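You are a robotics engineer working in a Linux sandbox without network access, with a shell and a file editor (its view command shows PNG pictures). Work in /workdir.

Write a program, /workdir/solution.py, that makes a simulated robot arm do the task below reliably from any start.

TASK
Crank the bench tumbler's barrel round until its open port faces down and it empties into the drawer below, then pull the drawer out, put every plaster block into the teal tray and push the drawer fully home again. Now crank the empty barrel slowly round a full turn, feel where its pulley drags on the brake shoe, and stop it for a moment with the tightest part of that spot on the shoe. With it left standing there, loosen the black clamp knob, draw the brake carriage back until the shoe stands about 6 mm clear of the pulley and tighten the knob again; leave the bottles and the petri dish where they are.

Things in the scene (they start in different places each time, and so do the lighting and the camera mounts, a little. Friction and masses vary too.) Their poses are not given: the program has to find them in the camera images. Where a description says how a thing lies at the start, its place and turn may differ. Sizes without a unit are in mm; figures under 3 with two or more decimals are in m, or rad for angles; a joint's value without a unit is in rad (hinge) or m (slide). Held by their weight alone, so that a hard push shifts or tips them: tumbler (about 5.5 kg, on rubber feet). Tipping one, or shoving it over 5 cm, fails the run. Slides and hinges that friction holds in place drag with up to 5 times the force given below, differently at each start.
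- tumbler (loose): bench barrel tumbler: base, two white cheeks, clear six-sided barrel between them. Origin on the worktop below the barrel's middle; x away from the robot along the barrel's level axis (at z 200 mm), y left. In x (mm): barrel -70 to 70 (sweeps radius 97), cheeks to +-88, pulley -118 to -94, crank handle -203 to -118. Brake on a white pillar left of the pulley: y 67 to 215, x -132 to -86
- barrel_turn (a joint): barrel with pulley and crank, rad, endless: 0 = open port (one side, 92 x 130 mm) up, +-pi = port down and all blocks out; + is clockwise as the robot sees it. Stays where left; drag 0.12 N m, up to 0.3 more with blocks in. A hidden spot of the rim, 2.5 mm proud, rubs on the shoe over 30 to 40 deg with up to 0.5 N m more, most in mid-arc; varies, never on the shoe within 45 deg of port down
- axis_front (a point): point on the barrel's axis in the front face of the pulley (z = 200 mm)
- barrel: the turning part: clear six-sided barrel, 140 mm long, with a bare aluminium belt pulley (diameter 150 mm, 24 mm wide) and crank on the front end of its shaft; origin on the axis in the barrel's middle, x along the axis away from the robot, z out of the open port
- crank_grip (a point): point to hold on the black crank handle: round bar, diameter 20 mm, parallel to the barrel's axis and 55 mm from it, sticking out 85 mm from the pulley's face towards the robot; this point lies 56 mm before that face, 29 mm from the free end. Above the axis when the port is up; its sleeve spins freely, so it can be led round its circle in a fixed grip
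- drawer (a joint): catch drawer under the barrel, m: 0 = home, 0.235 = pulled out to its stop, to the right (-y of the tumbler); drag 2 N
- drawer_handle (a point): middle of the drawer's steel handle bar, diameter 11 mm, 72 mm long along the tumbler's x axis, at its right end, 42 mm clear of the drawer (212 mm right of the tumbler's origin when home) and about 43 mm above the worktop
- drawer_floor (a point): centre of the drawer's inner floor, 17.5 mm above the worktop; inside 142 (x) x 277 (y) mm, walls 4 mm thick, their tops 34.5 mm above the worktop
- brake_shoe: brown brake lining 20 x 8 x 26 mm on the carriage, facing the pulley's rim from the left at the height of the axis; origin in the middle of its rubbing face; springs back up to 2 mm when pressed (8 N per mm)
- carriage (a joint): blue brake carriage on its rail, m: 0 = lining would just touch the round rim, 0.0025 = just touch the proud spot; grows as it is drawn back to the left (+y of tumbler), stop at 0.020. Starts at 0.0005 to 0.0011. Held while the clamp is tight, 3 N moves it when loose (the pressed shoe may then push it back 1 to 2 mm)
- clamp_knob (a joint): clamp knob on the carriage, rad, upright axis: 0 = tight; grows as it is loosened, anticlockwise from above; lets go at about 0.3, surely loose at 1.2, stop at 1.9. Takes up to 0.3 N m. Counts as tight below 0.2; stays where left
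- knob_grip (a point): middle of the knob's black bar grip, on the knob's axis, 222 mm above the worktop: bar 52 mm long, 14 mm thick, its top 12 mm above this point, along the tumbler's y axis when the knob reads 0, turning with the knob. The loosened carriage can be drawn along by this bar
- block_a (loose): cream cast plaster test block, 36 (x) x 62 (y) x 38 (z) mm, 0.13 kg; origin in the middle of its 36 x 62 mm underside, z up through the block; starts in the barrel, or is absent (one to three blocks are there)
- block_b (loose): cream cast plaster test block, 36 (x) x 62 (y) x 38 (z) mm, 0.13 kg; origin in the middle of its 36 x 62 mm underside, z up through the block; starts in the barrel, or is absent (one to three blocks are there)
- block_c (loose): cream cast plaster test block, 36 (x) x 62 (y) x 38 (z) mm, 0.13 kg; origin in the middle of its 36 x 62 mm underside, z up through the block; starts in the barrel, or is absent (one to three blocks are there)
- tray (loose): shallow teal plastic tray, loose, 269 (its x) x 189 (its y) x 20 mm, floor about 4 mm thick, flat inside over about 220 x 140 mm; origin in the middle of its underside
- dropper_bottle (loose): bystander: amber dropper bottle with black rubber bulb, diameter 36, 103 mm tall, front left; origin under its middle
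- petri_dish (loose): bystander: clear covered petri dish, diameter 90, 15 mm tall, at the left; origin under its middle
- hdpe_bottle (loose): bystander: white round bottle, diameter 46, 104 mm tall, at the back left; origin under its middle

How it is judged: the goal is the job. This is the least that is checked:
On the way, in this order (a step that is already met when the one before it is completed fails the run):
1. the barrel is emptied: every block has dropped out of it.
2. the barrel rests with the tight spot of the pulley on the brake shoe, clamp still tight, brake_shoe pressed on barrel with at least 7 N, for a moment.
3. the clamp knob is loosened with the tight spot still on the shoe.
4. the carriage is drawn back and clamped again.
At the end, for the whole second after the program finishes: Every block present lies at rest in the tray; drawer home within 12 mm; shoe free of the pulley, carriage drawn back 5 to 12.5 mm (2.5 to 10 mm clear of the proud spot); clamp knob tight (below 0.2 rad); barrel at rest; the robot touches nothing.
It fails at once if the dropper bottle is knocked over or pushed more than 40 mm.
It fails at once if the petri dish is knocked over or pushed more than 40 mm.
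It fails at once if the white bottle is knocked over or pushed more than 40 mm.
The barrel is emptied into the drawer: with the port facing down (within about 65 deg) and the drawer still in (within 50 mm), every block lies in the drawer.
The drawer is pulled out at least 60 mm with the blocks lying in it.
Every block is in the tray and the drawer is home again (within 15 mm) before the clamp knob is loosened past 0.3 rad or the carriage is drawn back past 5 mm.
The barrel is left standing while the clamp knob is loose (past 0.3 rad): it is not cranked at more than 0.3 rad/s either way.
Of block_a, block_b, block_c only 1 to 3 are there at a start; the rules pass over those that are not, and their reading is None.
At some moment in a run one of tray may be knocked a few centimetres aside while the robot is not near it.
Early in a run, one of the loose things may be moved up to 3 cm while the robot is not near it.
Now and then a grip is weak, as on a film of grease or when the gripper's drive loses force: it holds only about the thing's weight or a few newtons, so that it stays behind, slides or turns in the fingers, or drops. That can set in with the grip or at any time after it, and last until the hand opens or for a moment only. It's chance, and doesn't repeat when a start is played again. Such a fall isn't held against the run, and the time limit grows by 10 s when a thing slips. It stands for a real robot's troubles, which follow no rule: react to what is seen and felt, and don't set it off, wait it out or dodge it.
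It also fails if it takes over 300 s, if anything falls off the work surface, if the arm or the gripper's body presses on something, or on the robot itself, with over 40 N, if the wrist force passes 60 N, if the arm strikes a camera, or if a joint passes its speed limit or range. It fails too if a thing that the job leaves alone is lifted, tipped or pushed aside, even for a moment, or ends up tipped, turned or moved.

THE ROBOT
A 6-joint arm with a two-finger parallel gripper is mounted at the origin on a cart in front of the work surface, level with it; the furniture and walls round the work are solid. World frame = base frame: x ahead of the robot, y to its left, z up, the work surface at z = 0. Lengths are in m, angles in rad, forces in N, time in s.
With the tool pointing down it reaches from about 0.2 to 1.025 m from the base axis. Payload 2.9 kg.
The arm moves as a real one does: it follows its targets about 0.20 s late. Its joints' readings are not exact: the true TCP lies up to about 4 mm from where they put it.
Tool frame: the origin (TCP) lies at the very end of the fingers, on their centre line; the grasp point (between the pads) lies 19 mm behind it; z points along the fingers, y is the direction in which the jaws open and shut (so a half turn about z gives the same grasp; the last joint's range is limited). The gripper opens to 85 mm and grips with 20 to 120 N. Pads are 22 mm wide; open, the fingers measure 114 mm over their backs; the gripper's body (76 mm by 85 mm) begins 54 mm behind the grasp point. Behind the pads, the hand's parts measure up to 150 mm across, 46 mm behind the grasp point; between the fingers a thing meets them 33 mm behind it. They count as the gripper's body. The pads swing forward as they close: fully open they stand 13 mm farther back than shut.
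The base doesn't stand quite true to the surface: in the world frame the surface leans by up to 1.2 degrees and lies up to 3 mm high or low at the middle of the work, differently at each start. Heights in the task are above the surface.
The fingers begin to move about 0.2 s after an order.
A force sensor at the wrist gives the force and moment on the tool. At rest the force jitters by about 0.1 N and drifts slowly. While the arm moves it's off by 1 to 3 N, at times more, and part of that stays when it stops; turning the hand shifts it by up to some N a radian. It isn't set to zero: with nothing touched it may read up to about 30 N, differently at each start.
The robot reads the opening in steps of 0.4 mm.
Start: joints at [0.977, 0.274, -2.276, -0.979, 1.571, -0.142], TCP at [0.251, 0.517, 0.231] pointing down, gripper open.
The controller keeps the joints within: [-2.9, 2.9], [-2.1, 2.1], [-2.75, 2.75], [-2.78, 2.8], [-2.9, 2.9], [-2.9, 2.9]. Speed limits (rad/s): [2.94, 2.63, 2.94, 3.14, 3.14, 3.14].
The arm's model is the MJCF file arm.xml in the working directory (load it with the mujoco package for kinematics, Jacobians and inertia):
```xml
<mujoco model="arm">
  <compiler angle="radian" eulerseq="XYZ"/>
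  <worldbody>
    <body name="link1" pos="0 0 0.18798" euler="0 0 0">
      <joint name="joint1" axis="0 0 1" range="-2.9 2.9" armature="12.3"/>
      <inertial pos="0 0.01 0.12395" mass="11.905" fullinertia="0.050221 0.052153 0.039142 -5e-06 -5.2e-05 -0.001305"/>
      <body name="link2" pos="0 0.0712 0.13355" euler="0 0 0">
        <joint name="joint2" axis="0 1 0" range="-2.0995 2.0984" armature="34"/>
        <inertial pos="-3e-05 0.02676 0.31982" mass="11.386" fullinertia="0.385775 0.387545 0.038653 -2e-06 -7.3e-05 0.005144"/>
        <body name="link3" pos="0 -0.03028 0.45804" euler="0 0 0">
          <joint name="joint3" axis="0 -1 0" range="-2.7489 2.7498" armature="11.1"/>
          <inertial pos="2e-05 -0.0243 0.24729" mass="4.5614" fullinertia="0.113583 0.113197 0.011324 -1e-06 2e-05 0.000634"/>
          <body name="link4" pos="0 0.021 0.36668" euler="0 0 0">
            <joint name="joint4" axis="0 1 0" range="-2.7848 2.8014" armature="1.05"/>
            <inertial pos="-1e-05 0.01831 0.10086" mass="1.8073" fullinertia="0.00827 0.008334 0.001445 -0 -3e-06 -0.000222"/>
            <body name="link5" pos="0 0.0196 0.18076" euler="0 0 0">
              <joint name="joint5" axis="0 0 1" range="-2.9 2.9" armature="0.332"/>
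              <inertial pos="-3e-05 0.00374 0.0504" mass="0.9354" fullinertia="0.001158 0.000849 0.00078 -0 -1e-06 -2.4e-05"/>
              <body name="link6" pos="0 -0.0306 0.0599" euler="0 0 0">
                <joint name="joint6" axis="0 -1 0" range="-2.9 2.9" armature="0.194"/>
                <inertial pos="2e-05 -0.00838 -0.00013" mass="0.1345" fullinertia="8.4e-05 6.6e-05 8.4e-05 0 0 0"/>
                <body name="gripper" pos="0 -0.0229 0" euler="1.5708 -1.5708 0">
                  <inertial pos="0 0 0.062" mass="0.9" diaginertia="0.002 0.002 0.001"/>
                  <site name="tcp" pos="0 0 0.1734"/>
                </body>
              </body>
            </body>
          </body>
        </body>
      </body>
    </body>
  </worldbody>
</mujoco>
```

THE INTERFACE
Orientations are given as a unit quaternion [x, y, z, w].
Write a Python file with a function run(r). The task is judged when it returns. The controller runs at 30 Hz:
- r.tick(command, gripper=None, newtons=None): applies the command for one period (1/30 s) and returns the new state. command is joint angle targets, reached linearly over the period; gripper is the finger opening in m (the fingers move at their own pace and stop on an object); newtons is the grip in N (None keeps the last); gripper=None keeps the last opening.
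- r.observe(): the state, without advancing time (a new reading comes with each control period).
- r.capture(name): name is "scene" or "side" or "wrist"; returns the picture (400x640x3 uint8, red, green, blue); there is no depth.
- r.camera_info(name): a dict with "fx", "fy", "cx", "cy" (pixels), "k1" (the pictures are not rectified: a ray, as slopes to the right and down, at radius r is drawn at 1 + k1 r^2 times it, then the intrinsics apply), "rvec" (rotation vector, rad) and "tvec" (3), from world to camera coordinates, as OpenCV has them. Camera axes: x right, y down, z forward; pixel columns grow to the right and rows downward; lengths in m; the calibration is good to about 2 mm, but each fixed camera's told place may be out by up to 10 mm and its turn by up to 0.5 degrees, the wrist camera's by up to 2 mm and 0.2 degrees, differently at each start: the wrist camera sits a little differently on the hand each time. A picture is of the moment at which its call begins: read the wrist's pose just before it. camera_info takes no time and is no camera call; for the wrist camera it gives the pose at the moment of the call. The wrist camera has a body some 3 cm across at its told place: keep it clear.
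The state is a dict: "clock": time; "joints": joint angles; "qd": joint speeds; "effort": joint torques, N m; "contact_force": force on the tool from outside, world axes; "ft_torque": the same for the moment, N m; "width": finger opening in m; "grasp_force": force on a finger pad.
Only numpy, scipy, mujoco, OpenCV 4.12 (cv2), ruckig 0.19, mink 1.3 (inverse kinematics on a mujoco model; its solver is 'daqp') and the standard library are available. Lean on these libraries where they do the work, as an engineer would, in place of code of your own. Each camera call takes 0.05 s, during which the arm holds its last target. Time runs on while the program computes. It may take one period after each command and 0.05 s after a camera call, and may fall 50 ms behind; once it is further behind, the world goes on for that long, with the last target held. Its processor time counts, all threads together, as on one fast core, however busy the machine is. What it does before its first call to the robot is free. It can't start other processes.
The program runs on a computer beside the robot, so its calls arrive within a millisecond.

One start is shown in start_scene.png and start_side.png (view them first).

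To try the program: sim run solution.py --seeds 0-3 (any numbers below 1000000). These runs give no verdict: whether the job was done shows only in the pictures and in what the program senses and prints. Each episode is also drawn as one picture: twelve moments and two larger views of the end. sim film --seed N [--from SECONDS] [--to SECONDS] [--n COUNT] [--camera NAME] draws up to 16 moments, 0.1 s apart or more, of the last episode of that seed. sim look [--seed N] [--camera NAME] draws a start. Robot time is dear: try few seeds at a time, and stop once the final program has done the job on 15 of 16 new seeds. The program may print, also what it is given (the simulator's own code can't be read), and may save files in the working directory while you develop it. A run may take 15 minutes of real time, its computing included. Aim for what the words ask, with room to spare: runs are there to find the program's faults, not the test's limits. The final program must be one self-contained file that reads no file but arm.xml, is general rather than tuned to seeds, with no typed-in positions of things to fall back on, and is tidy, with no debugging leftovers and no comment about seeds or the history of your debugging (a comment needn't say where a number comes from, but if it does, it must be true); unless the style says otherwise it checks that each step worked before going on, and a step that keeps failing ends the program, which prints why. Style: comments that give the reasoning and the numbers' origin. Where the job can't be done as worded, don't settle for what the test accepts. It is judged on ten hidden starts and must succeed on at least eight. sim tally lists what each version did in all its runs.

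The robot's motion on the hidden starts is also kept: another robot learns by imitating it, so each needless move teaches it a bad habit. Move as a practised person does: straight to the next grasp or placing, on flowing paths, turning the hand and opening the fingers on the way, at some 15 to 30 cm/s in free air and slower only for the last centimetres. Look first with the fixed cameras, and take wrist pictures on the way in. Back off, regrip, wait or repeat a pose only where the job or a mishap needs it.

```bash
cd /workdir; ls -la; cat arm.xml | head -5; sim --help; nproc; python3 --version
```

View /workdir/start_scene.png

View /workdir/start_side.png

```text
total 860
drwxr-xr-x  3 agent agent   4096 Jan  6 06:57 .
drwxr-xr-x 23 root  root    4096 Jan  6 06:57 ..
-rw-r--r--  1 agent agent   2091 Jan  1  1970 arm.xml
drwxr-xr-x  2 agent agent   4096 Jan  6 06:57 pics
-rw-r--r--  1 agent agent 416918 Jan  1  1970 start_scene.png
-rw-r--r--  1 agent agent 445557 Jan  1  1970 start_side.png
<mujoco model="arm">
  <compiler angle="radian" eulerseq="XYZ"/>
  <worldbody>
    <body name="link1" pos="0 0 0.18798" euler="0 0 0">
      <joint name="joint1" axis="0 0 1" range="-2.9 2.9" armature="12.3"/>
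usage: sim [-h] {run,look,film,tally} ...

positional arguments:
  {run,look,film,tally}

options:
  -h, --help            show this help message and exit
4
Python 3.13.15
```

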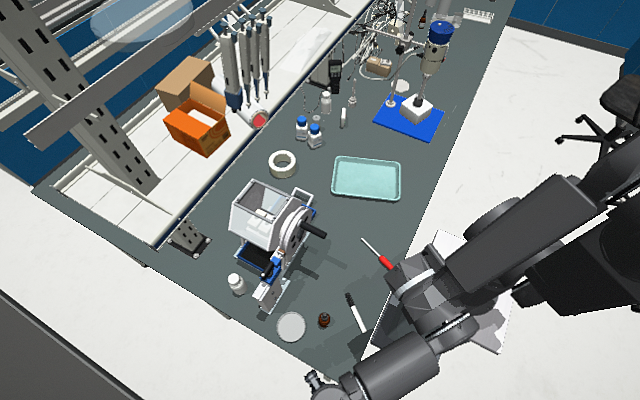

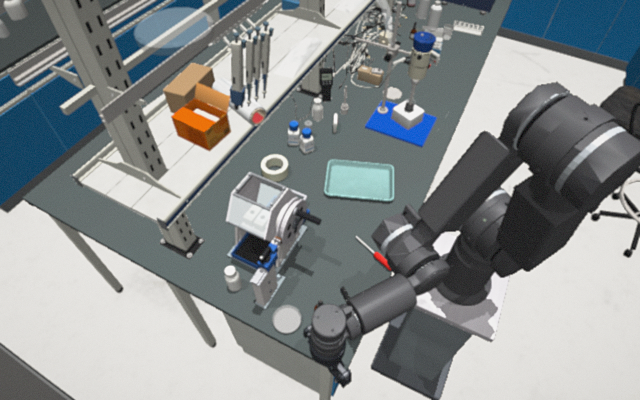

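```bash
cd /workdir; for c in run look film tally; do sim $c --help; done; ls pics; pip list 2>/dev/null | head -50
```

```text
usage: sim run [-h] [--seeds SEEDS] [--film] program

positional arguments:
  program

options:
  -h, --help     show this help message and exit
  --seeds SEEDS
  --film
usage: sim look [-h] [--seed SEED] [--camera CAMERA]

options:
  -h, --help       show this help message and exit
  --seed SEED
  --camera CAMERA
usage: sim film [-h] [--seed SEED] [--from START] [--to STOP] [--n N]
                [--camera CAMERA]

options:
  -h, --help       show this help message and exit
  --seed SEED
  --from START
  --to STOP
  --n N
  --camera CAMERA
usage: sim tally [-h] [program]

positional arguments:
  program

options:
  -h, --help  show this help message and exit
```

```bash
cd /workdir; for s in 0 1 2 3; do sim look --seed $s; done; sim look --seed 0 --camera wrist; sim look --seed 0 --camera side; ls pics
```

```text
picture: /workdir/pics/look_1.png
picture: /workdir/pics/look_2.png
picture: /workdir/pics/look_3.png
picture: /workdir/pics/look_4.png
picture: /workdir/pics/look_5.png
picture: /workdir/pics/look_6.png
look_1.png
look_2.png
look_3.png
look_4.png
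look_5.png
look_6.png
```

View /workdir/pics/look_1.png

View /workdir/pics/look_2.png

View /workdir/pics/look_3.png

View /workdir/pics/look_5.png

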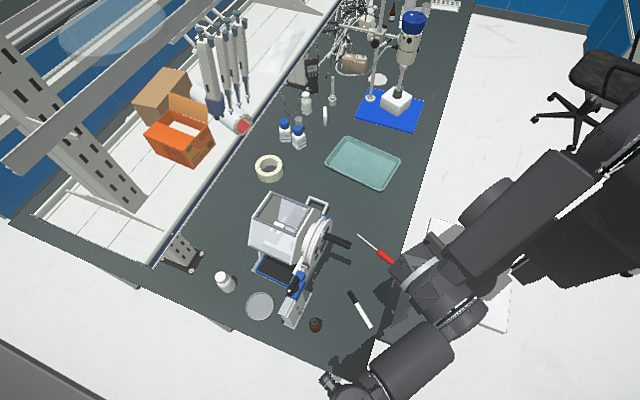

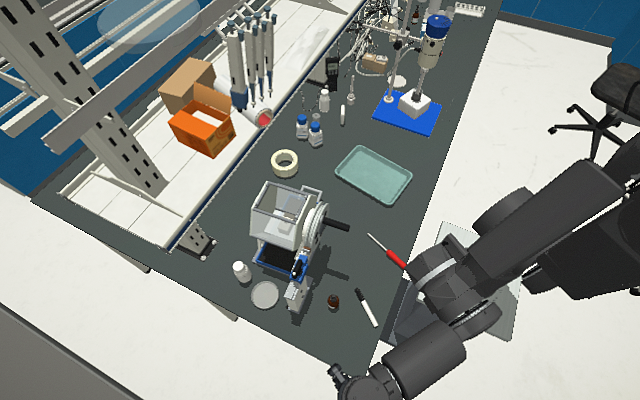

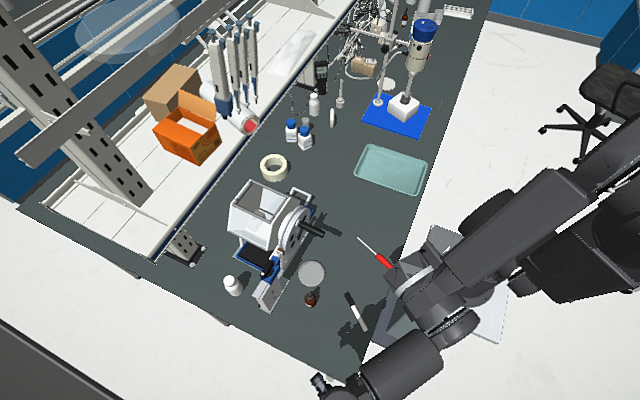

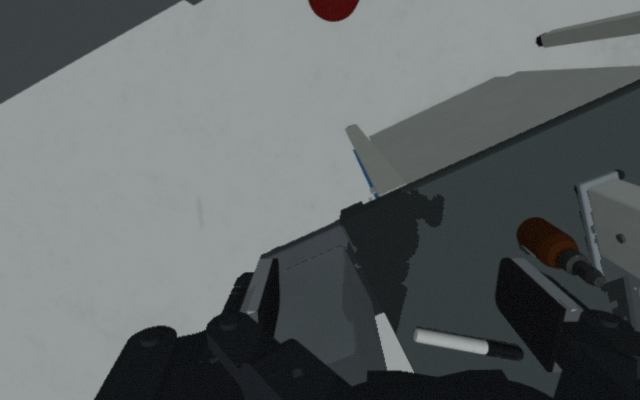

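```bash
cd /workdir; mkdir -p data; cat > grab.py <<'E'
import numpy as np, cv2, pickle, os, time
def run(r):
    d={}
    d['s']=r.observe()
    for n in ('scene','side','wrist'):
        d[n+'_i']=r.camera_info(n); d[n]=r.capture(n)
    k=len([f for f in os.listdir('data') if f.startswith('g')])
    pickle.dump(d,open('data/g%d_%d.pkl'%(time.time()*1000,os.getpid()),'wb'))
    print(d['s']); 
    for n in ('scene','side','wrist'): print(n,d[n+'_i'])
E
time sim run grab.py --seeds 0-1; ls data pics
```

```text
seed 0: ran (1.45 s)
  peaks (forces smoothed over 0.04 s; joint_speed as a share of its limit): {'wrist_N': 0.02, 'joint_speed': 0.0}
  printed:
    {'clock': 0.0, 'joints': array([ 0.9766951 ,  0.27429368, -2.27617265, -0.97846669,  1.57080088,
           -0.14232002]), 'qd': array([ 4.08568268e-04, -1.89980732e-04, -6.70371655e-04, -2.30697282e-04,
           -8.31806740e-04,  7.72991606e-05]), 'effort': array([-1.33274524e-01, -4.03665249e+01,  2.75568512e+01, -6.35014453e+00,
           -9.95013266e-03,  3.66841465e-03]), 'contact_force': array([  7.39920568,  14.25523064, -23.87967669]), 'ft_torque': array([ 0.33601465, -0.4259668 , -0.14900975]), 'grasp_force': 0.0, 'width': 0.085323}
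    scene {'fx': 321.2066218510234, 'fy': 321.2066218510234, 'cx': 322.8136222249254, 'cy': 200.71034700599097, 'k1': -0.011000199398141229, 'rvec': array([ 0.54649117, -2.8738767 ,  0.78056269]), 'tvec': array([0.4738414 , 0.2261183 , 1.09015013])}
    side {'fx': 402.50451494457656, 'fy': 402.50451494457656, 'cx': 320.6335342514954, 'cy': 196.812709644071, 'k1': -0.057764634402502256, 'rvec': array([ 0.62673407, -2.75499889,  0.95853885]), 'tvec': array([0.47292946, 0.25867209, 1.31939389])}
    wrist {'fx': 369.1972159881414, 'fy': 369.1972159881414, 'cx': 323.85706376471273, 'cy': 193.66917629264825, 'k1': -0.01956267126778624, 'rvec': array([-2.78924545,  0.63959263,  0.09195395]), 'tvec': array([0.02288916, 0.51532343, 0.54087888])}
seed 1: ran (1.45 s)
  peaks (forces smoothed over 0.04 s; joint_speed as a share of its limit): {'wrist_N': 0.03, 'joint_speed': 0.0}
  printed:
    {'clock': 0.0, 'joints': array([ 0.97671369,  0.27429514, -2.27619569, -0.97847497,  1.57080404,
           -0.14229545]), 'qd': array([-0.00011515,  0.00012579, -0.00051656, -0.00085737,  0.00058216,
            0.00080999]), 'effort': array([-6.98738040e-01, -3.94309410e+01,  2.81281065e+01, -6.36682123e+00,
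           -6.17638046e-03,  8.35671973e-03]), 'contact_force': array([  2.13222145, -13.56571624,  -6.15704433]), 'ft_torque': array([-0.13488316,  0.06530776, -0.17412711]), 'grasp_force': 0.0, 'width': 0.085323}
    scene {'fx': 321.2066218510234, 'fy': 321.2066218510234, 'cx': 322.8136222249254, 'cy': 200.71034700599097, 'k1': -0.011000199398141229, 'rvec': array([ 0.6639961 , -2.85164892,  0.78849087]), 'tvec': array([0.51755073, 0.25163195, 1.08380527])}
    side {'fx': 402.50451494457656, 'fy': 402.50451494457656, 'cx': 320.6335342514954, 'cy': 196.812709644071, 'k1': -0.057764634402502256, 'rvec': array([ 0.6119801 , -2.78863798,  0.96902513]), 'tvec': array([0.47065743, 0.25851092, 1.35176903])}
    wrist {'fx': 369.1972159881414, 'fy': 369.1972159881414, 'cx': 323.85706376471273, 'cy': 193.66917629264825, 'k1': -0.01956267126778624, 'rvec': array([-2.78924479,  0.63957851,  0.09195486]), 'tvec': array([0.02288962, 0.51531785, 0.54087703])}
2 run
data:
g1799218738211_1007.pkl
g1799218738284_1006.pkl

pics:
look_1.png
look_2.png
look_3.png
look_4.png
look_5.png
look_6.png

real	0m9.130s
user	0m0.040s
sys	0m0.036s
```

```bash
cd /workdir; cat > kin.py <<'E'
import numpy as np, mujoco, cv2
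np.set_printoptions(precision=4,suppress=True,linewidth=160)
m=mujoco.MjModel.from_xml_path('arm.xml'); d=mujoco.MjData(m)
def fk(q):
    d.qpos[:]=q; mujoco.mj_kinematics(m,d)
    T=np.eye(4); T[:3,3]=d.site_xpos[0]; T[:3,:3]=d.site_xmat[0].reshape(3,3); return T
def camT(i):
    R=cv2.Rodrigues(i['rvec'])[0]; T=np.eye(4); T[:3,:3]=R.T; T[:3,3]=-R.T@i['tvec']; return T
E
cat > a.py <<'E'
from kin import *
import pickle,glob
for f in sorted(glob.glob('data/g*')):
    D=pickle.load(open(f,'rb'))
    T=fk(D['s']['joints']); print(T); print(d.xpos)
    for n in ('scene','side'): print(n,camT(D[n+'_i']))
    print(np.linalg.inv(T)@camT(D['wrist_i']))
a=cv2.resize(D['scene'][150:350,180:430],None,fx=4,fy=4,interpolation=cv2.INTER_CUBIC)
b=cv2.resize(D['side'][150:350,180:430],None,fx=4,fy=4,interpolation=cv2.INTER_CUBIC)
cv2.imwrite('v.png',np.hstack([a,b])[...,::-1])
E
python3 a.py
```

View /workdir/v.png

```text
[[ 0.4366  0.8997 -0.0007  0.2508]
 [ 0.8997 -0.4366 -0.001   0.517 ]
 [-0.0012 -0.0002 -1.      0.2308]
 [ 0.      0.      0.      1.    ]]
[[ 0.      0.      0.    ]
 [ 0.      0.      0.188 ]
 [-0.059   0.0399  0.3215]
 [ 0.0355  0.1257  0.7624]
 [ 0.1325  0.3068  0.458 ]
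 [ 0.2175  0.4676  0.4578]
 [ 0.251   0.5172  0.4271]
 [ 0.2509  0.5171  0.4042]]
scene [[-0.8984 -0.3823  0.2162  0.3269]
 [-0.439   0.7696 -0.4637  0.5362]
 [ 0.0109 -0.5115 -0.8592  1.0543]
 [ 0.      0.      0.      1.    ]]
side [[-0.9099 -0.3334  0.2468  0.1809]
 [-0.4146  0.7122 -0.5665  0.7769]
 [ 0.0131 -0.6178 -0.7862  1.2163]
 [ 0.      0.      0.      1.    ]]
[[ 0.001  -0.9598 -0.2807  0.0721]
 [ 1.      0.0009  0.0005 -0.0235]
 [-0.0002 -0.2807  0.9598 -0.143 ]
 [ 0.      0.      0.      1.    ]]
[[ 0.4366  0.8997 -0.0007  0.2508]
 [ 0.8997 -0.4366 -0.001   0.517 ]
 [-0.0012 -0.0002 -1.      0.2308]
 [ 0.      0.      0.      1.    ]]
[[ 0.      0.      0.    ]
 [ 0.      0.      0.188 ]
 [-0.059   0.0399  0.3215]
 [ 0.0355  0.1257  0.7624]
 [ 0.1325  0.3068  0.458 ]
 [ 0.2175  0.4676  0.4578]
 [ 0.251   0.5172  0.4271]
 [ 0.251   0.5171  0.4042]]
scene [[-0.9286 -0.3122  0.2006  0.2919]
 [-0.3708  0.8026 -0.4673  0.5037]
 [-0.0151 -0.5083 -0.861   1.0607]
 [ 0.      0.      0.      1.    ]]
side [[-0.8998 -0.335   0.2795  0.1435]
 [-0.4361  0.7071 -0.5566  0.7577]
 [-0.0112 -0.6227 -0.7824  1.1986]
 [ 0.      0.      0.      1.    ]]
[[ 0.001  -0.9598 -0.2807  0.0721]
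 [ 1.      0.0009  0.0005 -0.0235]
 [-0.0002 -0.2807  0.9598 -0.143 ]
 [ 0.      0.      0.      1.    ]]
```

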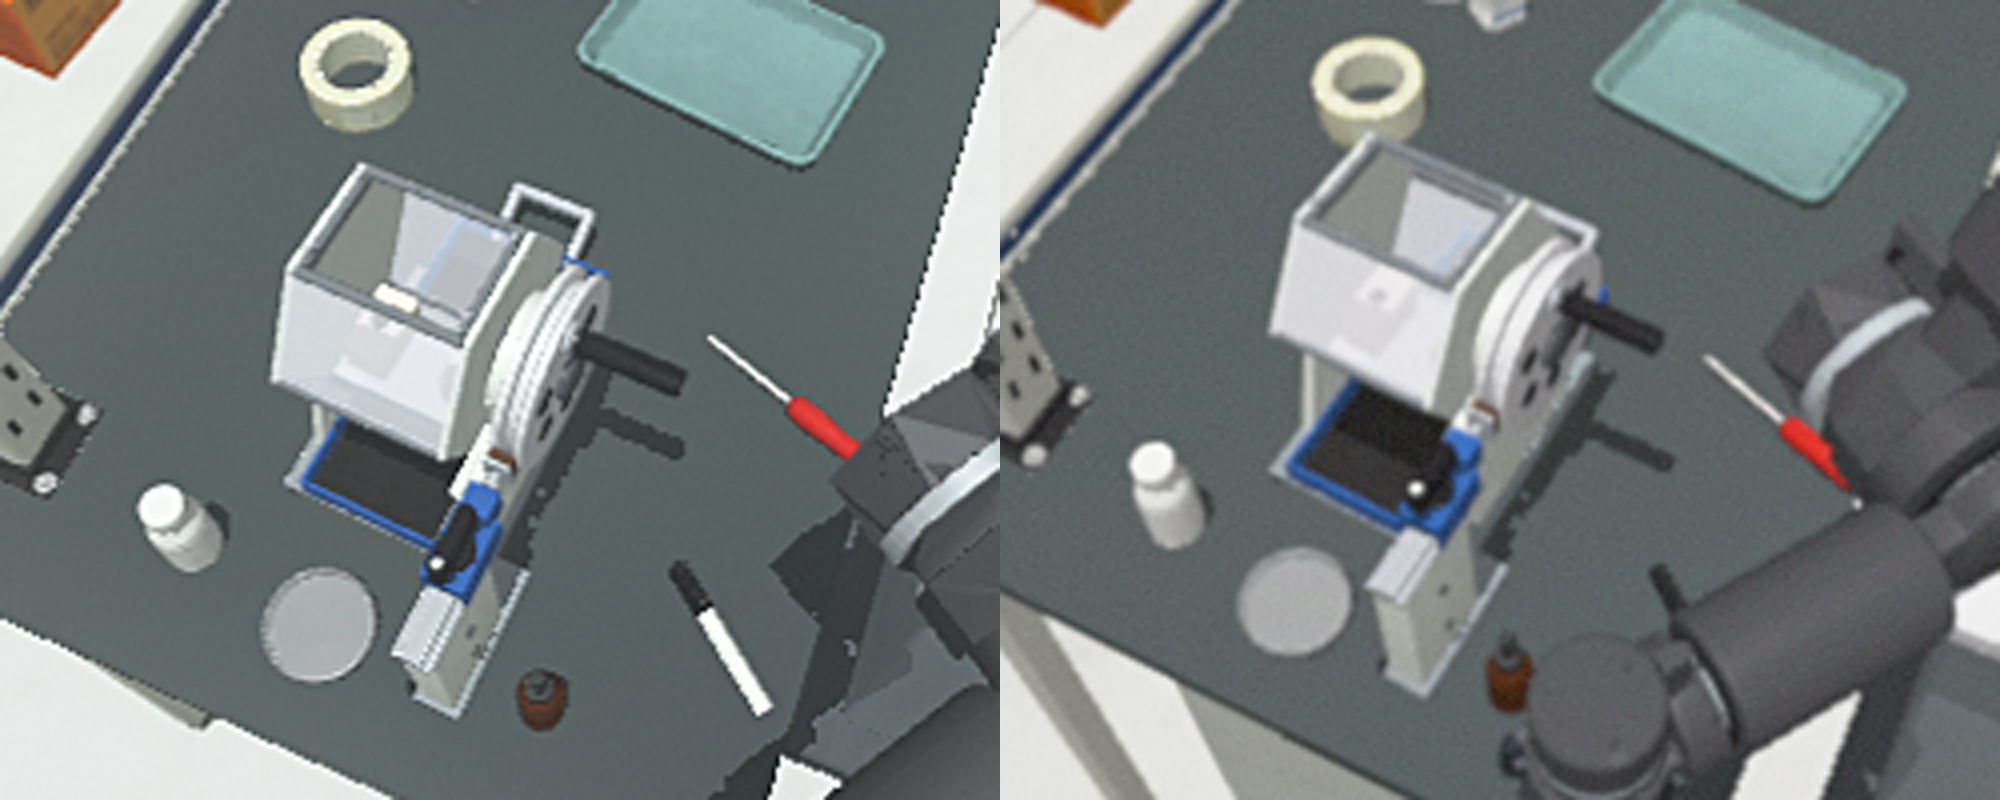

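```bash
cd /workdir; cat >> kin.py <<'E'
def proj(i,P):
    P=np.asarray(P,float); R=cv2.Rodrigues(np.asarray(i['rvec'],float))[0]; c=P@R.T+i['tvec']; s=c[...,:2]/c[...,2:]
    s=s*(1+i['k1']*(s**2).sum(-1,keepdims=True)); return s*[i['fx'],i['fy']]+[i['cx'],i['cy']]
def ray(i,uv):
    s=(np.asarray(uv,float)-[i['cx'],i['cy']])/[i['fx'],i['fy']]; u=s.copy()
    for _ in range(8): u=s/(1+i['k1']*(u**2).sum(-1,keepdims=True))
    T=camT(i); v=np.concatenate([u,np.ones(u.shape[:-1]+(1,))],-1)@T[:3,:3].T
    return T[:3,3],v
def hit(i,uv,z):
    o,v=ray(i,uv); return o+v*((z-o[2])/v[...,2:])
def ortho(img,i,z,x0,x1,y0,y1,res):
    X,Y=np.meshgrid(np.arange(x1,x0,-res),np.arange(y1,y0,-res),indexing='ij')
    uv=proj(i,np.stack([X,Y,X*0+z],-1)).astype(np.float32)
    o=cv2.remap(img,uv[...,0],uv[...,1],cv2.INTER_CUBIC)
    return o
E
cat > a.py <<'E'
from kin import *
import pickle,glob
L=[]
for f in sorted(glob.glob('data/g*')):
    D=pickle.load(open(f,'rb'))
    o=ortho(D['scene'],D['scene_i'],0,0,1.1,-0.8,0.7,0.0015)
    for x in np.arange(0,1.11,.1): cv2.line(o,(0,int((1.1-x)/.0015)),(2000,int((1.1-x)/.0015)),(255,255,0),1); cv2.putText(o,'%.1f'%x,(0,int((1.1-x)/.0015)),0,.5,(255,0,0))
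    for y in np.arange(-.8,.71,.1): cv2.line(o,(int((.7-y)/.0015),0),(int((.7-y)/.0015),2000),(255,255,0),1); cv2.putText(o,'%.1f'%y,(int((.7-y)/.0015),20),0,.5,(255,0,0))
    L.append(o)
cv2.imwrite('v.png',np.hstack(L)[...,::-1])
E
python3 a.py
```

View /workdir/v.png

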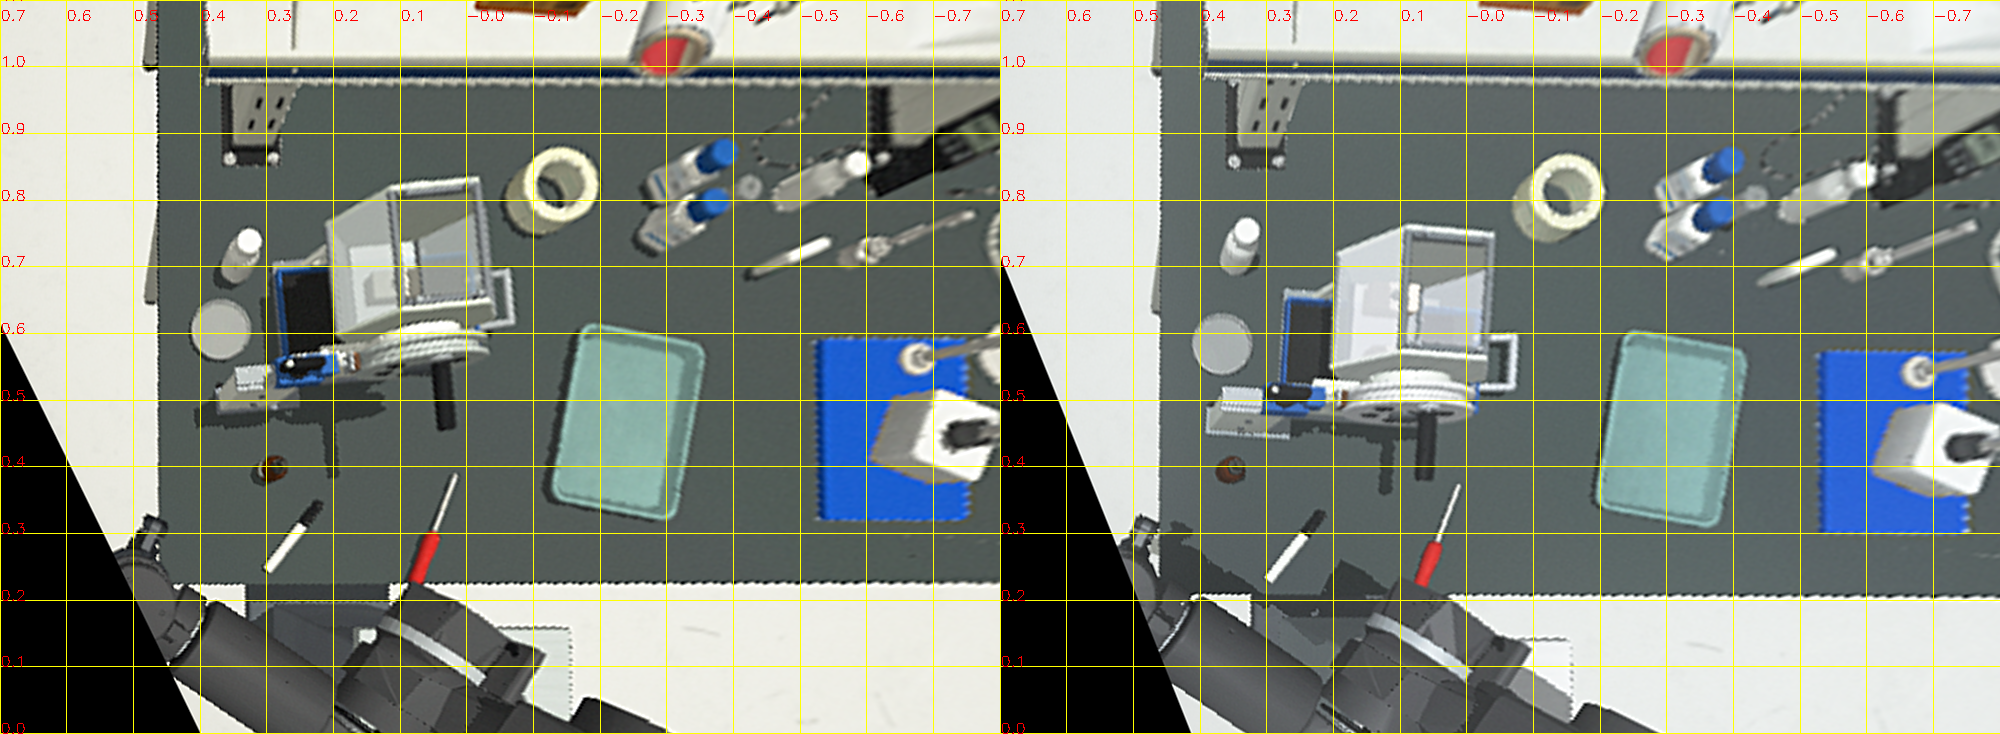

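```bash
cd /workdir; rm data/*; cat > grab.py <<'E'
import numpy as np, cv2, pickle, os, time
def run(r):
    d={}
    d['s']=r.observe()
    for n in ('scene','side','wrist'):
        d[n+'_i']=r.camera_info(n); d[n]=r.capture(n)
    f='data/t%d_%d.pkl'%(time.time()*1000,os.getpid())
    pickle.dump(d,open(f,'wb')); print('FILE',f)
E
cat > ren.py <<'E'
import sys,re,os
pre=sys.argv[1]
for l in sys.stdin:
    m=re.match(r'seed (\d+)',l)
    if m: s=int(m.group(1))
    m=re.search(r'FILE (\S+)',l)
    if m: os.rename(m.group(1),'data/%s%d.pkl'%(pre,s))
    else: print(l,end='')
E
sim run grab.py --seeds 0-15 | python3 ren.py g | tail -3
cat > a.py <<'E'
from kin import *
import pickle,glob
L=[]
for s in range(16):
    D=pickle.load(open('data/g%d.pkl'%s,'rb'))
    res=.002
    o=ortho(D['scene'],D['scene_i'],0.02,0.2,0.9,-0.5,0.5,res)
    for x in np.arange(0.2,.91,.1): cv2.line(o,(0,int((.9-x)/res)),(2000,int((.9-x)/res)),(255,255,0),1)
    for y in np.arange(-.5,.51,.1): cv2.line(o,(int((.5-y)/res),0),(int((.5-y)/res),2000),(255,255,0),1)
    L.append(o)
cv2.imwrite('v.png',np.vstack([np.hstack(L[i:i+4]) for i in range(0,16,4)])[...,::-1])
E
python3 a.py
```

View /workdir/v.png

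```text
  peaks (forces smoothed over 0.04 s; joint_speed as a share of its limit): {'wrist_N': 0.02, 'joint_speed': 0.0}
  printed:
16 run
```

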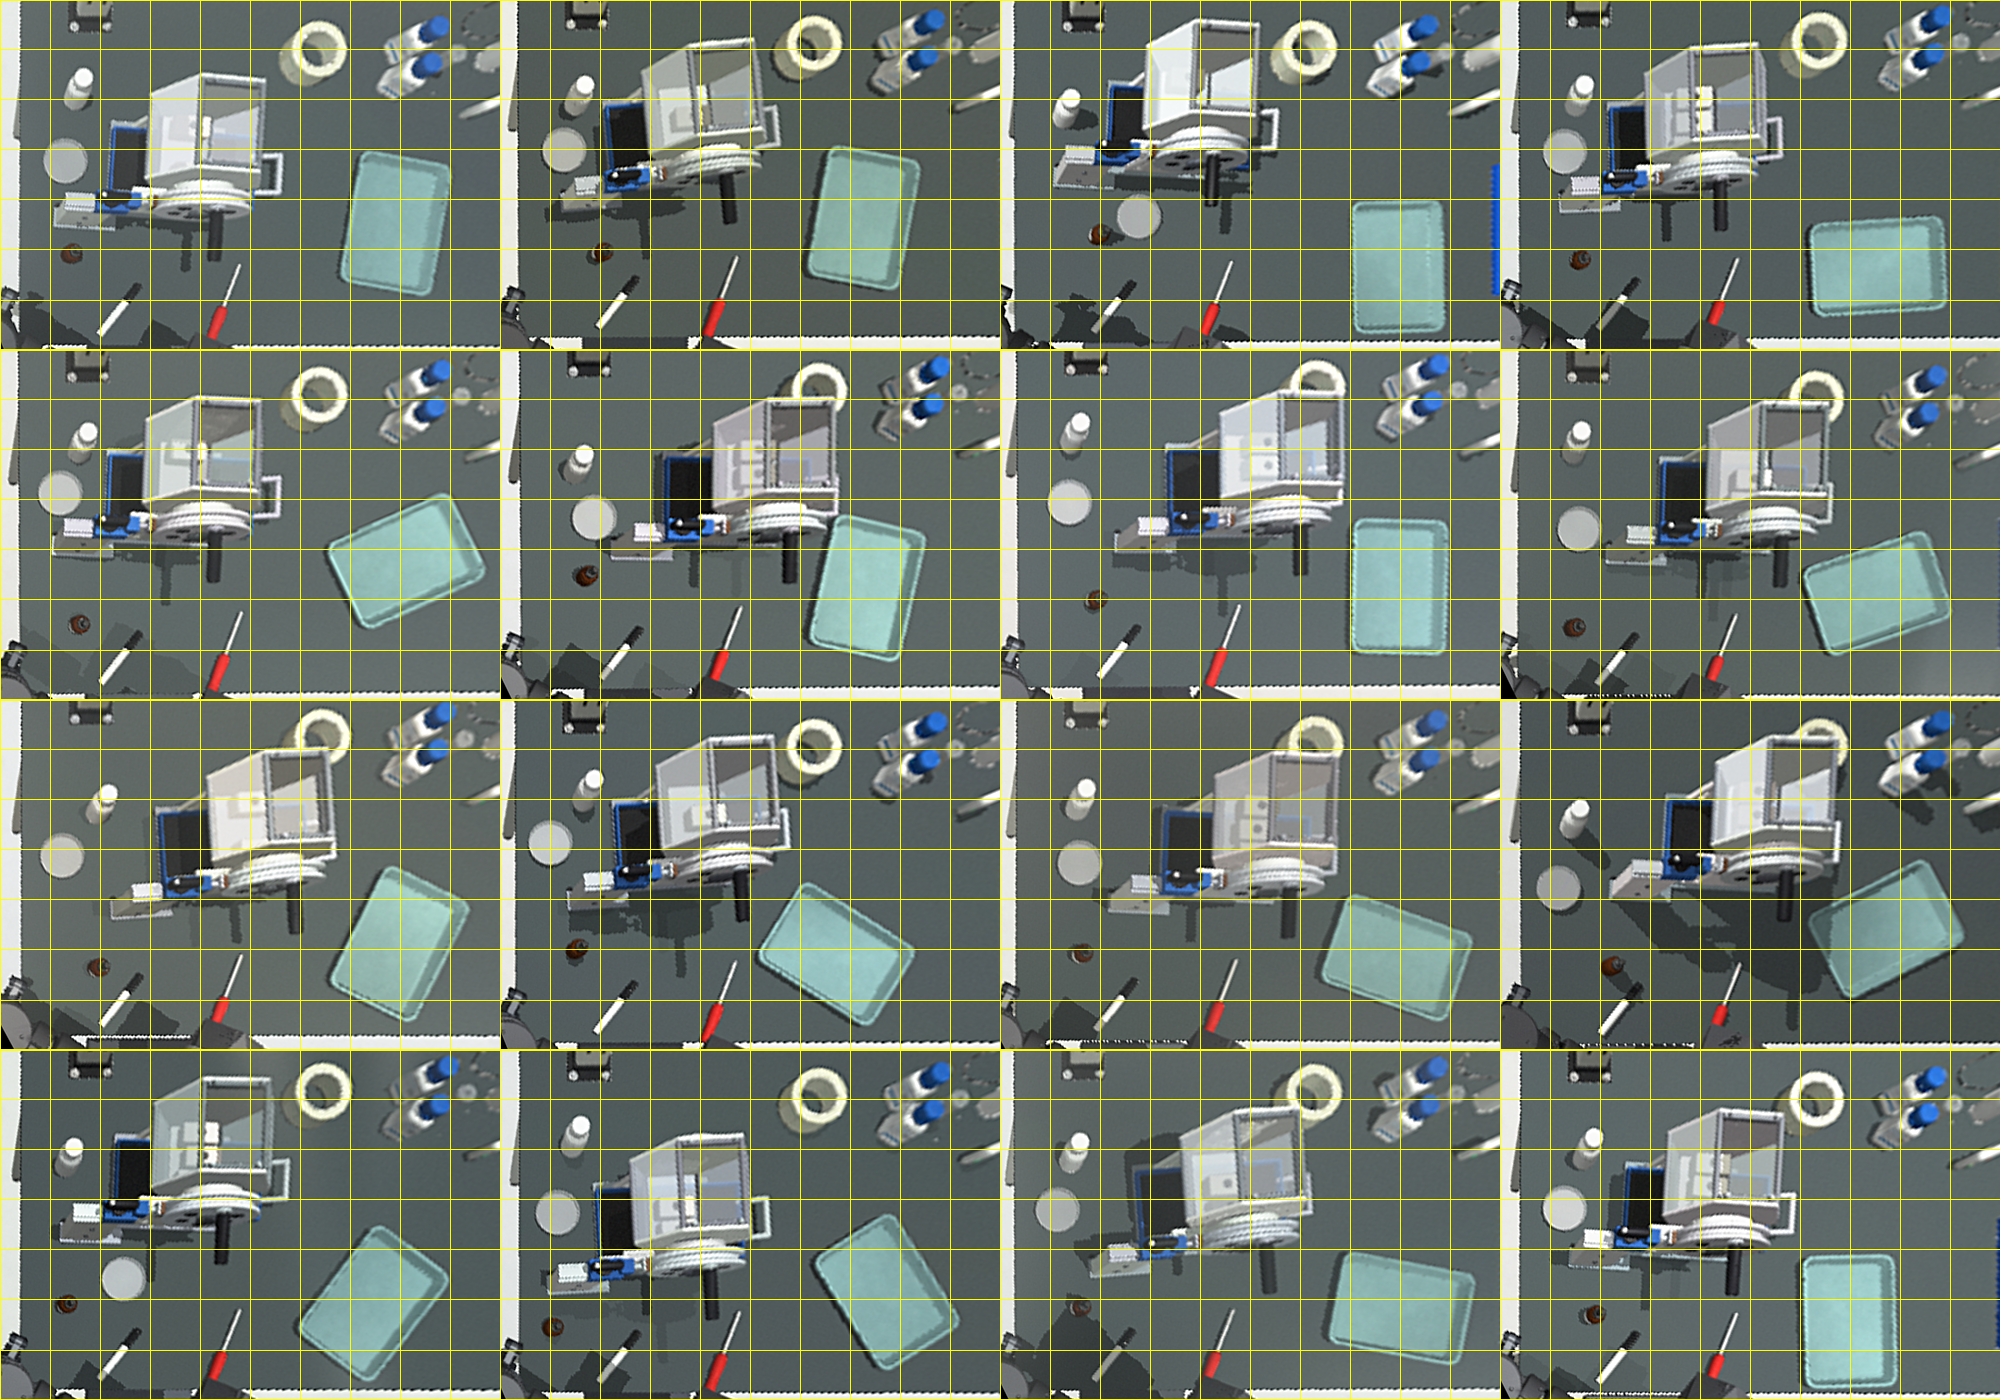

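```bash
cd /workdir; cat >> kin.py <<'E'
from scipy.spatial.transform import Rotation as Rot
def wrap(a): return (a+np.pi)%(2*np.pi)-np.pi
def aik(p,R,br=1):
    t=R[:,2]; w=p-0.2269*t; off=0.08152
    r=np.hypot(*w[:2]); q1=np.arctan2(w[1],w[0])-np.arcsin(off/r)
    e=np.array([np.cos(q1),np.sin(q1),0]); n=np.array([-e[1],e[0],0])
    l=br*np.cross(t,n); s=np.linalg.norm(l); l/=s
    q5=br*np.arctan2(s,-t@n)
    j=w-0.24066*l; a,b=j@e,j[2]-0.32153
    c=(a*a+b*b-0.45804**2-0.36668**2)/(2*0.45804*0.36668)
    if abs(c)>1: return None
    el=np.arccos(c); q2=np.arctan2(a,b)-np.arctan2(0.36668*np.sin(el),0.45804+0.36668*np.cos(el))
    q4=wrap(np.arctan2(l@e,l[2])-q2-el)
    q=np.array([q1,q2,-el,q4,q5,0]); R0=fk(q)[:3,:3]; M=R0.T@R
    q[5]=np.arctan2(M[1,0],M[0,0]); return q
E
cat > a.py <<'E'
from kin import *
q=np.array([0.977, 0.274, -2.276, -0.979, 1.571, -0.142]); T=fk(q); print(aik(T[:3,3],T[:3,:3]))
def grip(phi,th,side):
    R0=np.array([[side,0,0],[0,-side,0],[0,0,-1.]])
    return Rot.from_euler('x',-phi).as_matrix()@Rot.from_euler('y',-th).as_matrix()@R0
for br,side,ths in ((1,-1,(-10,0,10)),(1,1,(20,)),(-1,1,(45,70,90)),(-1,-1,(45,70,90))):
 for th in ths:
  for phi in ((-75,-60,-45,-30,0,30,45,60,75) if br==1 else (0,)):
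    Q=[];J=[]
    for x in (.55,.6,.68):
     for y in (.02,.1,.19):
      for yaw in (-.12,.17):
        Rz=Rot.from_euler('z',yaw).as_matrix(); R=Rz@grip(np.radians(phi),np.radians(th),side)
        for a in np.arange(0,6.28,.4):
            p=np.array([x,y,0])+Rz@[-.174,-.055*np.sin(a),.2+.055*np.cos(a)]+.019*R[:,2]
            q=aik(p,R,br)
            if q is not None: Q.append(q); fk(q); J.append([np.hypot(*d.xpos[4,:2]),d.xpos[4,2]])
    Q=np.array(Q);J=np.array(J); Q[:,5]=Q[:,5]%(2*np.pi) if side*br<0 else Q[:,5]
    np.set_printoptions(precision=2)
    print(br,side,th,phi,len(Q),Q.min(0),Q.max(0),J.min(0))
E
python3 a.py
```

```text
[ 0.977  0.274 -2.276 -0.979  1.571 -0.142]
1 -1 -10 -75 288 [-0.7   0.   -2.79 -1.52  2.11  1.78] [-0.03  0.69 -1.59  0.68  2.87  2.84] [0.18 0.32]
1 -1 -10 -60 288 [-0.66 -0.1  -2.83 -1.9   2.06  1.97] [ 0.01  0.83 -1.8   0.32  2.62  3.1 ] [0.17 0.31]
1 -1 -10 -45 288 [-0.59 -0.16 -2.84 -1.88  1.97  2.16] [ 0.09  0.75 -1.98  0.02  2.37  3.26] [0.16 0.32]
1 -1 -10 -30 288 [-0.52 -0.19 -2.81 -1.73  1.84  2.34] [ 0.19  0.6  -2.11 -0.25  2.12  3.39] [0.16 0.34]
1 -1 -10 0 288 [-0.33 -0.17 -2.76 -1.35  1.49  2.65] [ 0.39  0.47 -2.18 -0.66  1.66  3.65] [0.17 0.39]
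1 -1 -10 30 288 [-0.09 -0.08 -2.81 -1.72  1.02  2.94] [ 0.55  0.58 -1.92 -0.24  1.29  3.93] [0.17 0.35]
1 -1 -10 45 288 [ 0.01 -0.02 -2.81 -1.78  0.77  3.09] [ 0.61  0.67 -1.74  0.06  1.16  4.1 ] [0.17 0.33]
1 -1 -10 60 288 [ 0.07  0.03 -2.79 -1.65  0.52  3.24] [ 0.66  0.68 -1.53  0.41  1.06  4.29] [0.18 0.32]
1 -1 -10 75 288 [ 0.11  0.08 -2.7  -1.07  0.28  3.53] [ 0.69  0.8  -1.25  0.82  1.    4.49] [0.21 0.33]
1 -1 0 -75 288 [-0.75 -0.07 -2.99 -2.98  2.22  1.78] [-0.03  1.59 -1.72  0.57  2.88  3.47] [0.12 0.16]
1 -1 0 -60 288 [-0.71 -0.15 -3.01 -2.87  2.17  1.98] [ 0.01  1.47 -1.95  0.2   2.62  3.4 ] [0.12 0.23]
1 -1 0 -45 288 [-0.65 -0.2  -3.01 -2.74  2.08  2.16] [ 0.1   1.3  -2.13 -0.12  2.36  3.45] [0.12 0.26]
1 -1 0 -30 288 [-0.58 -0.2  -2.97 -2.47  1.95  2.32] [ 0.21  1.03 -2.26 -0.44  2.09  3.52] [0.13 0.3 ]
1 -1 0 0 288 [-0.37 -0.14 -2.91 -1.97  1.57  2.6 ] [ 0.43  0.63 -2.3  -0.99  1.57  3.69] [0.14 0.35]
1 -1 0 30 288 [-0.12 -0.07 -2.93 -2.54  1.05  2.81] [ 0.6   1.07 -2.05 -0.47  1.18  3.93] [0.14 0.3 ]
1 -1 0 45 288 [-0.   -0.03 -2.93 -2.66  0.79  2.9 ] [ 0.66  1.21 -1.89 -0.14  1.04  4.09] [0.14 0.27]
1 -1 0 60 288 [ 0.07  0.03 -2.92 -2.71  0.52  2.94] [ 0.7   1.31 -1.67  0.23  0.93  4.27] [0.14 0.24]
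1 -1 0 75 288 [ 0.11  0.09 -2.9  -2.72  0.26  2.91] [ 0.73  1.4  -1.39  0.69  0.87  4.48] [0.14 0.18]
1 -1 10 -75 281 [-0.8  -0.11 -3.08 -3.13  2.34  1.78] [-0.02  2.02 -1.86  3.08  2.88  3.94] [0.09 0.05]
1 -1 10 -60 278 [-0.76 -0.19 -3.13 -3.    2.28  1.98] [ 0.04  2.06 -2.1   3.02  2.63  3.69] [0.09 0.15]
1 -1 10 -45 271 [-0.7  -0.18 -3.13 -3.12  2.19  2.16] [ 0.13  1.9  -2.28  3.11  2.37  3.63] [0.1 0.2]
1 -1 10 -30 275 [-0.63 -0.21 -3.11 -3.1   1.98  2.32] [ 0.24  1.87 -2.41  3.09  2.12  3.63] [0.1  0.25]
1 -1 10 0 285 [-0.42  0.03 -3.13 -3.06  1.47  2.55] [ 0.47  1.56 -2.4   3.12  1.67  3.73] [0.11 0.31]
1 -1 10 30 288 [-0.15  0.   -3.05 -3.13  1.02  2.69] [ 0.64  1.59 -2.19  3.08  1.15  3.92] [0.11 0.25]
1 -1 10 45 288 [-0.03  0.01 -3.03 -3.08  0.77  2.72] [ 0.7   1.61 -2.04  3.12  0.92  4.06] [0.12 0.21]
1 -1 10 60 288 [ 0.05  0.04 -3.   -3.1   0.51  2.65] [ 0.74  1.64 -1.84  3.13  0.81  4.24] [0.12 0.16]
1 -1 10 75 288 [ 0.1   0.08 -2.96 -3.11  0.26  2.39] [ 0.77  1.71 -1.55  3.14  0.74  4.46] [0.13 0.06]
1 1 20 -75 278 [-0.85 -0.17 -3.09 -3.14  2.46 -1.35] [ 0.02  2.15 -2.01  3.13  2.9   1.06] [ 0.07 -0.  ]
1 1 20 -60 269 [-0.8  -0.16 -3.13 -3.13  2.39 -1.14] [ 0.08  2.44 -2.27  3.12  2.65  0.77] [0.07 0.09]
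1 1 20 -45 254 [-0.76 -0.2  -3.11 -3.14  2.13 -0.96] [ 0.18  2.29 -2.44  3.12  2.41  0.64] [0.08 0.15]
1 1 20 -30 242 [-0.69 -0.14 -3.11 -3.13  1.87 -0.82] [ 0.29  2.19 -2.52  3.14  2.19  0.59] [0.08 0.2 ]
1 1 20 0 249 [-0.42  0.4  -3.13 -3.12  1.36 -0.56] [ 0.52  2.26 -2.47  3.12  1.76  0.61] [0.09 0.26]
1 1 20 30 279 [-0.21  0.12 -3.13 -3.14  0.95 -0.56] [ 0.69  1.87 -2.3   3.12  1.25  0.75] [0.1 0.2]
1 1 20 45 288 [-0.07  0.1  -3.07 -3.14  0.73 -0.59] [ 0.74  1.78 -2.19  3.14  0.97  0.88] [0.11 0.16]
1 1 20 60 288 [ 0.02  0.08 -2.98 -3.11  0.49 -0.72] [ 0.78  1.77 -2.01  3.13  0.72  1.05] [0.12 0.09]
1 1 20 75 288 [ 0.07  0.09 -2.92 -3.13  0.25 -1.02] [ 0.8   1.78 -1.72  3.14  0.6   1.29] [0.12 0.  ]
-1 1 45 0 288 [-0.67  0.18 -2.11  1.46 -2.13  2.47] [ 0.65  0.76 -1.26  2.06 -1.06  3.74] [0.39 0.44]
-1 1 70 0 288 [-0.84 -0.08 -2.49  0.82 -2.49  2.64] [ 0.75  0.57 -1.68  1.41 -0.77  3.53] [0.25 0.43]
-1 1 90 0 288 [-0.9  -0.19 -2.8   0.01 -2.64  3.14] [ 0.78  0.52 -2.05  0.76 -0.67  3.14] [0.16 0.39]
-1 -1 45 0 288 [-0.67  0.18 -2.11  1.46 -2.13 -0.67] [ 0.65  0.76 -1.26  2.06 -1.06  0.6 ] [0.39 0.44]
-1 -1 70 0 288 [-0.84 -0.08 -2.49  0.82 -2.49 -0.5 ] [ 0.75  0.57 -1.68  1.41 -0.77  0.39] [0.25 0.43]
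-1 -1 90 0 288 [-0.9  -0.19 -2.8   0.01 -2.64 -0.  ] [ 0.78  0.52 -2.05  0.76 -0.67 -0.  ] [0.16 0.39]
```

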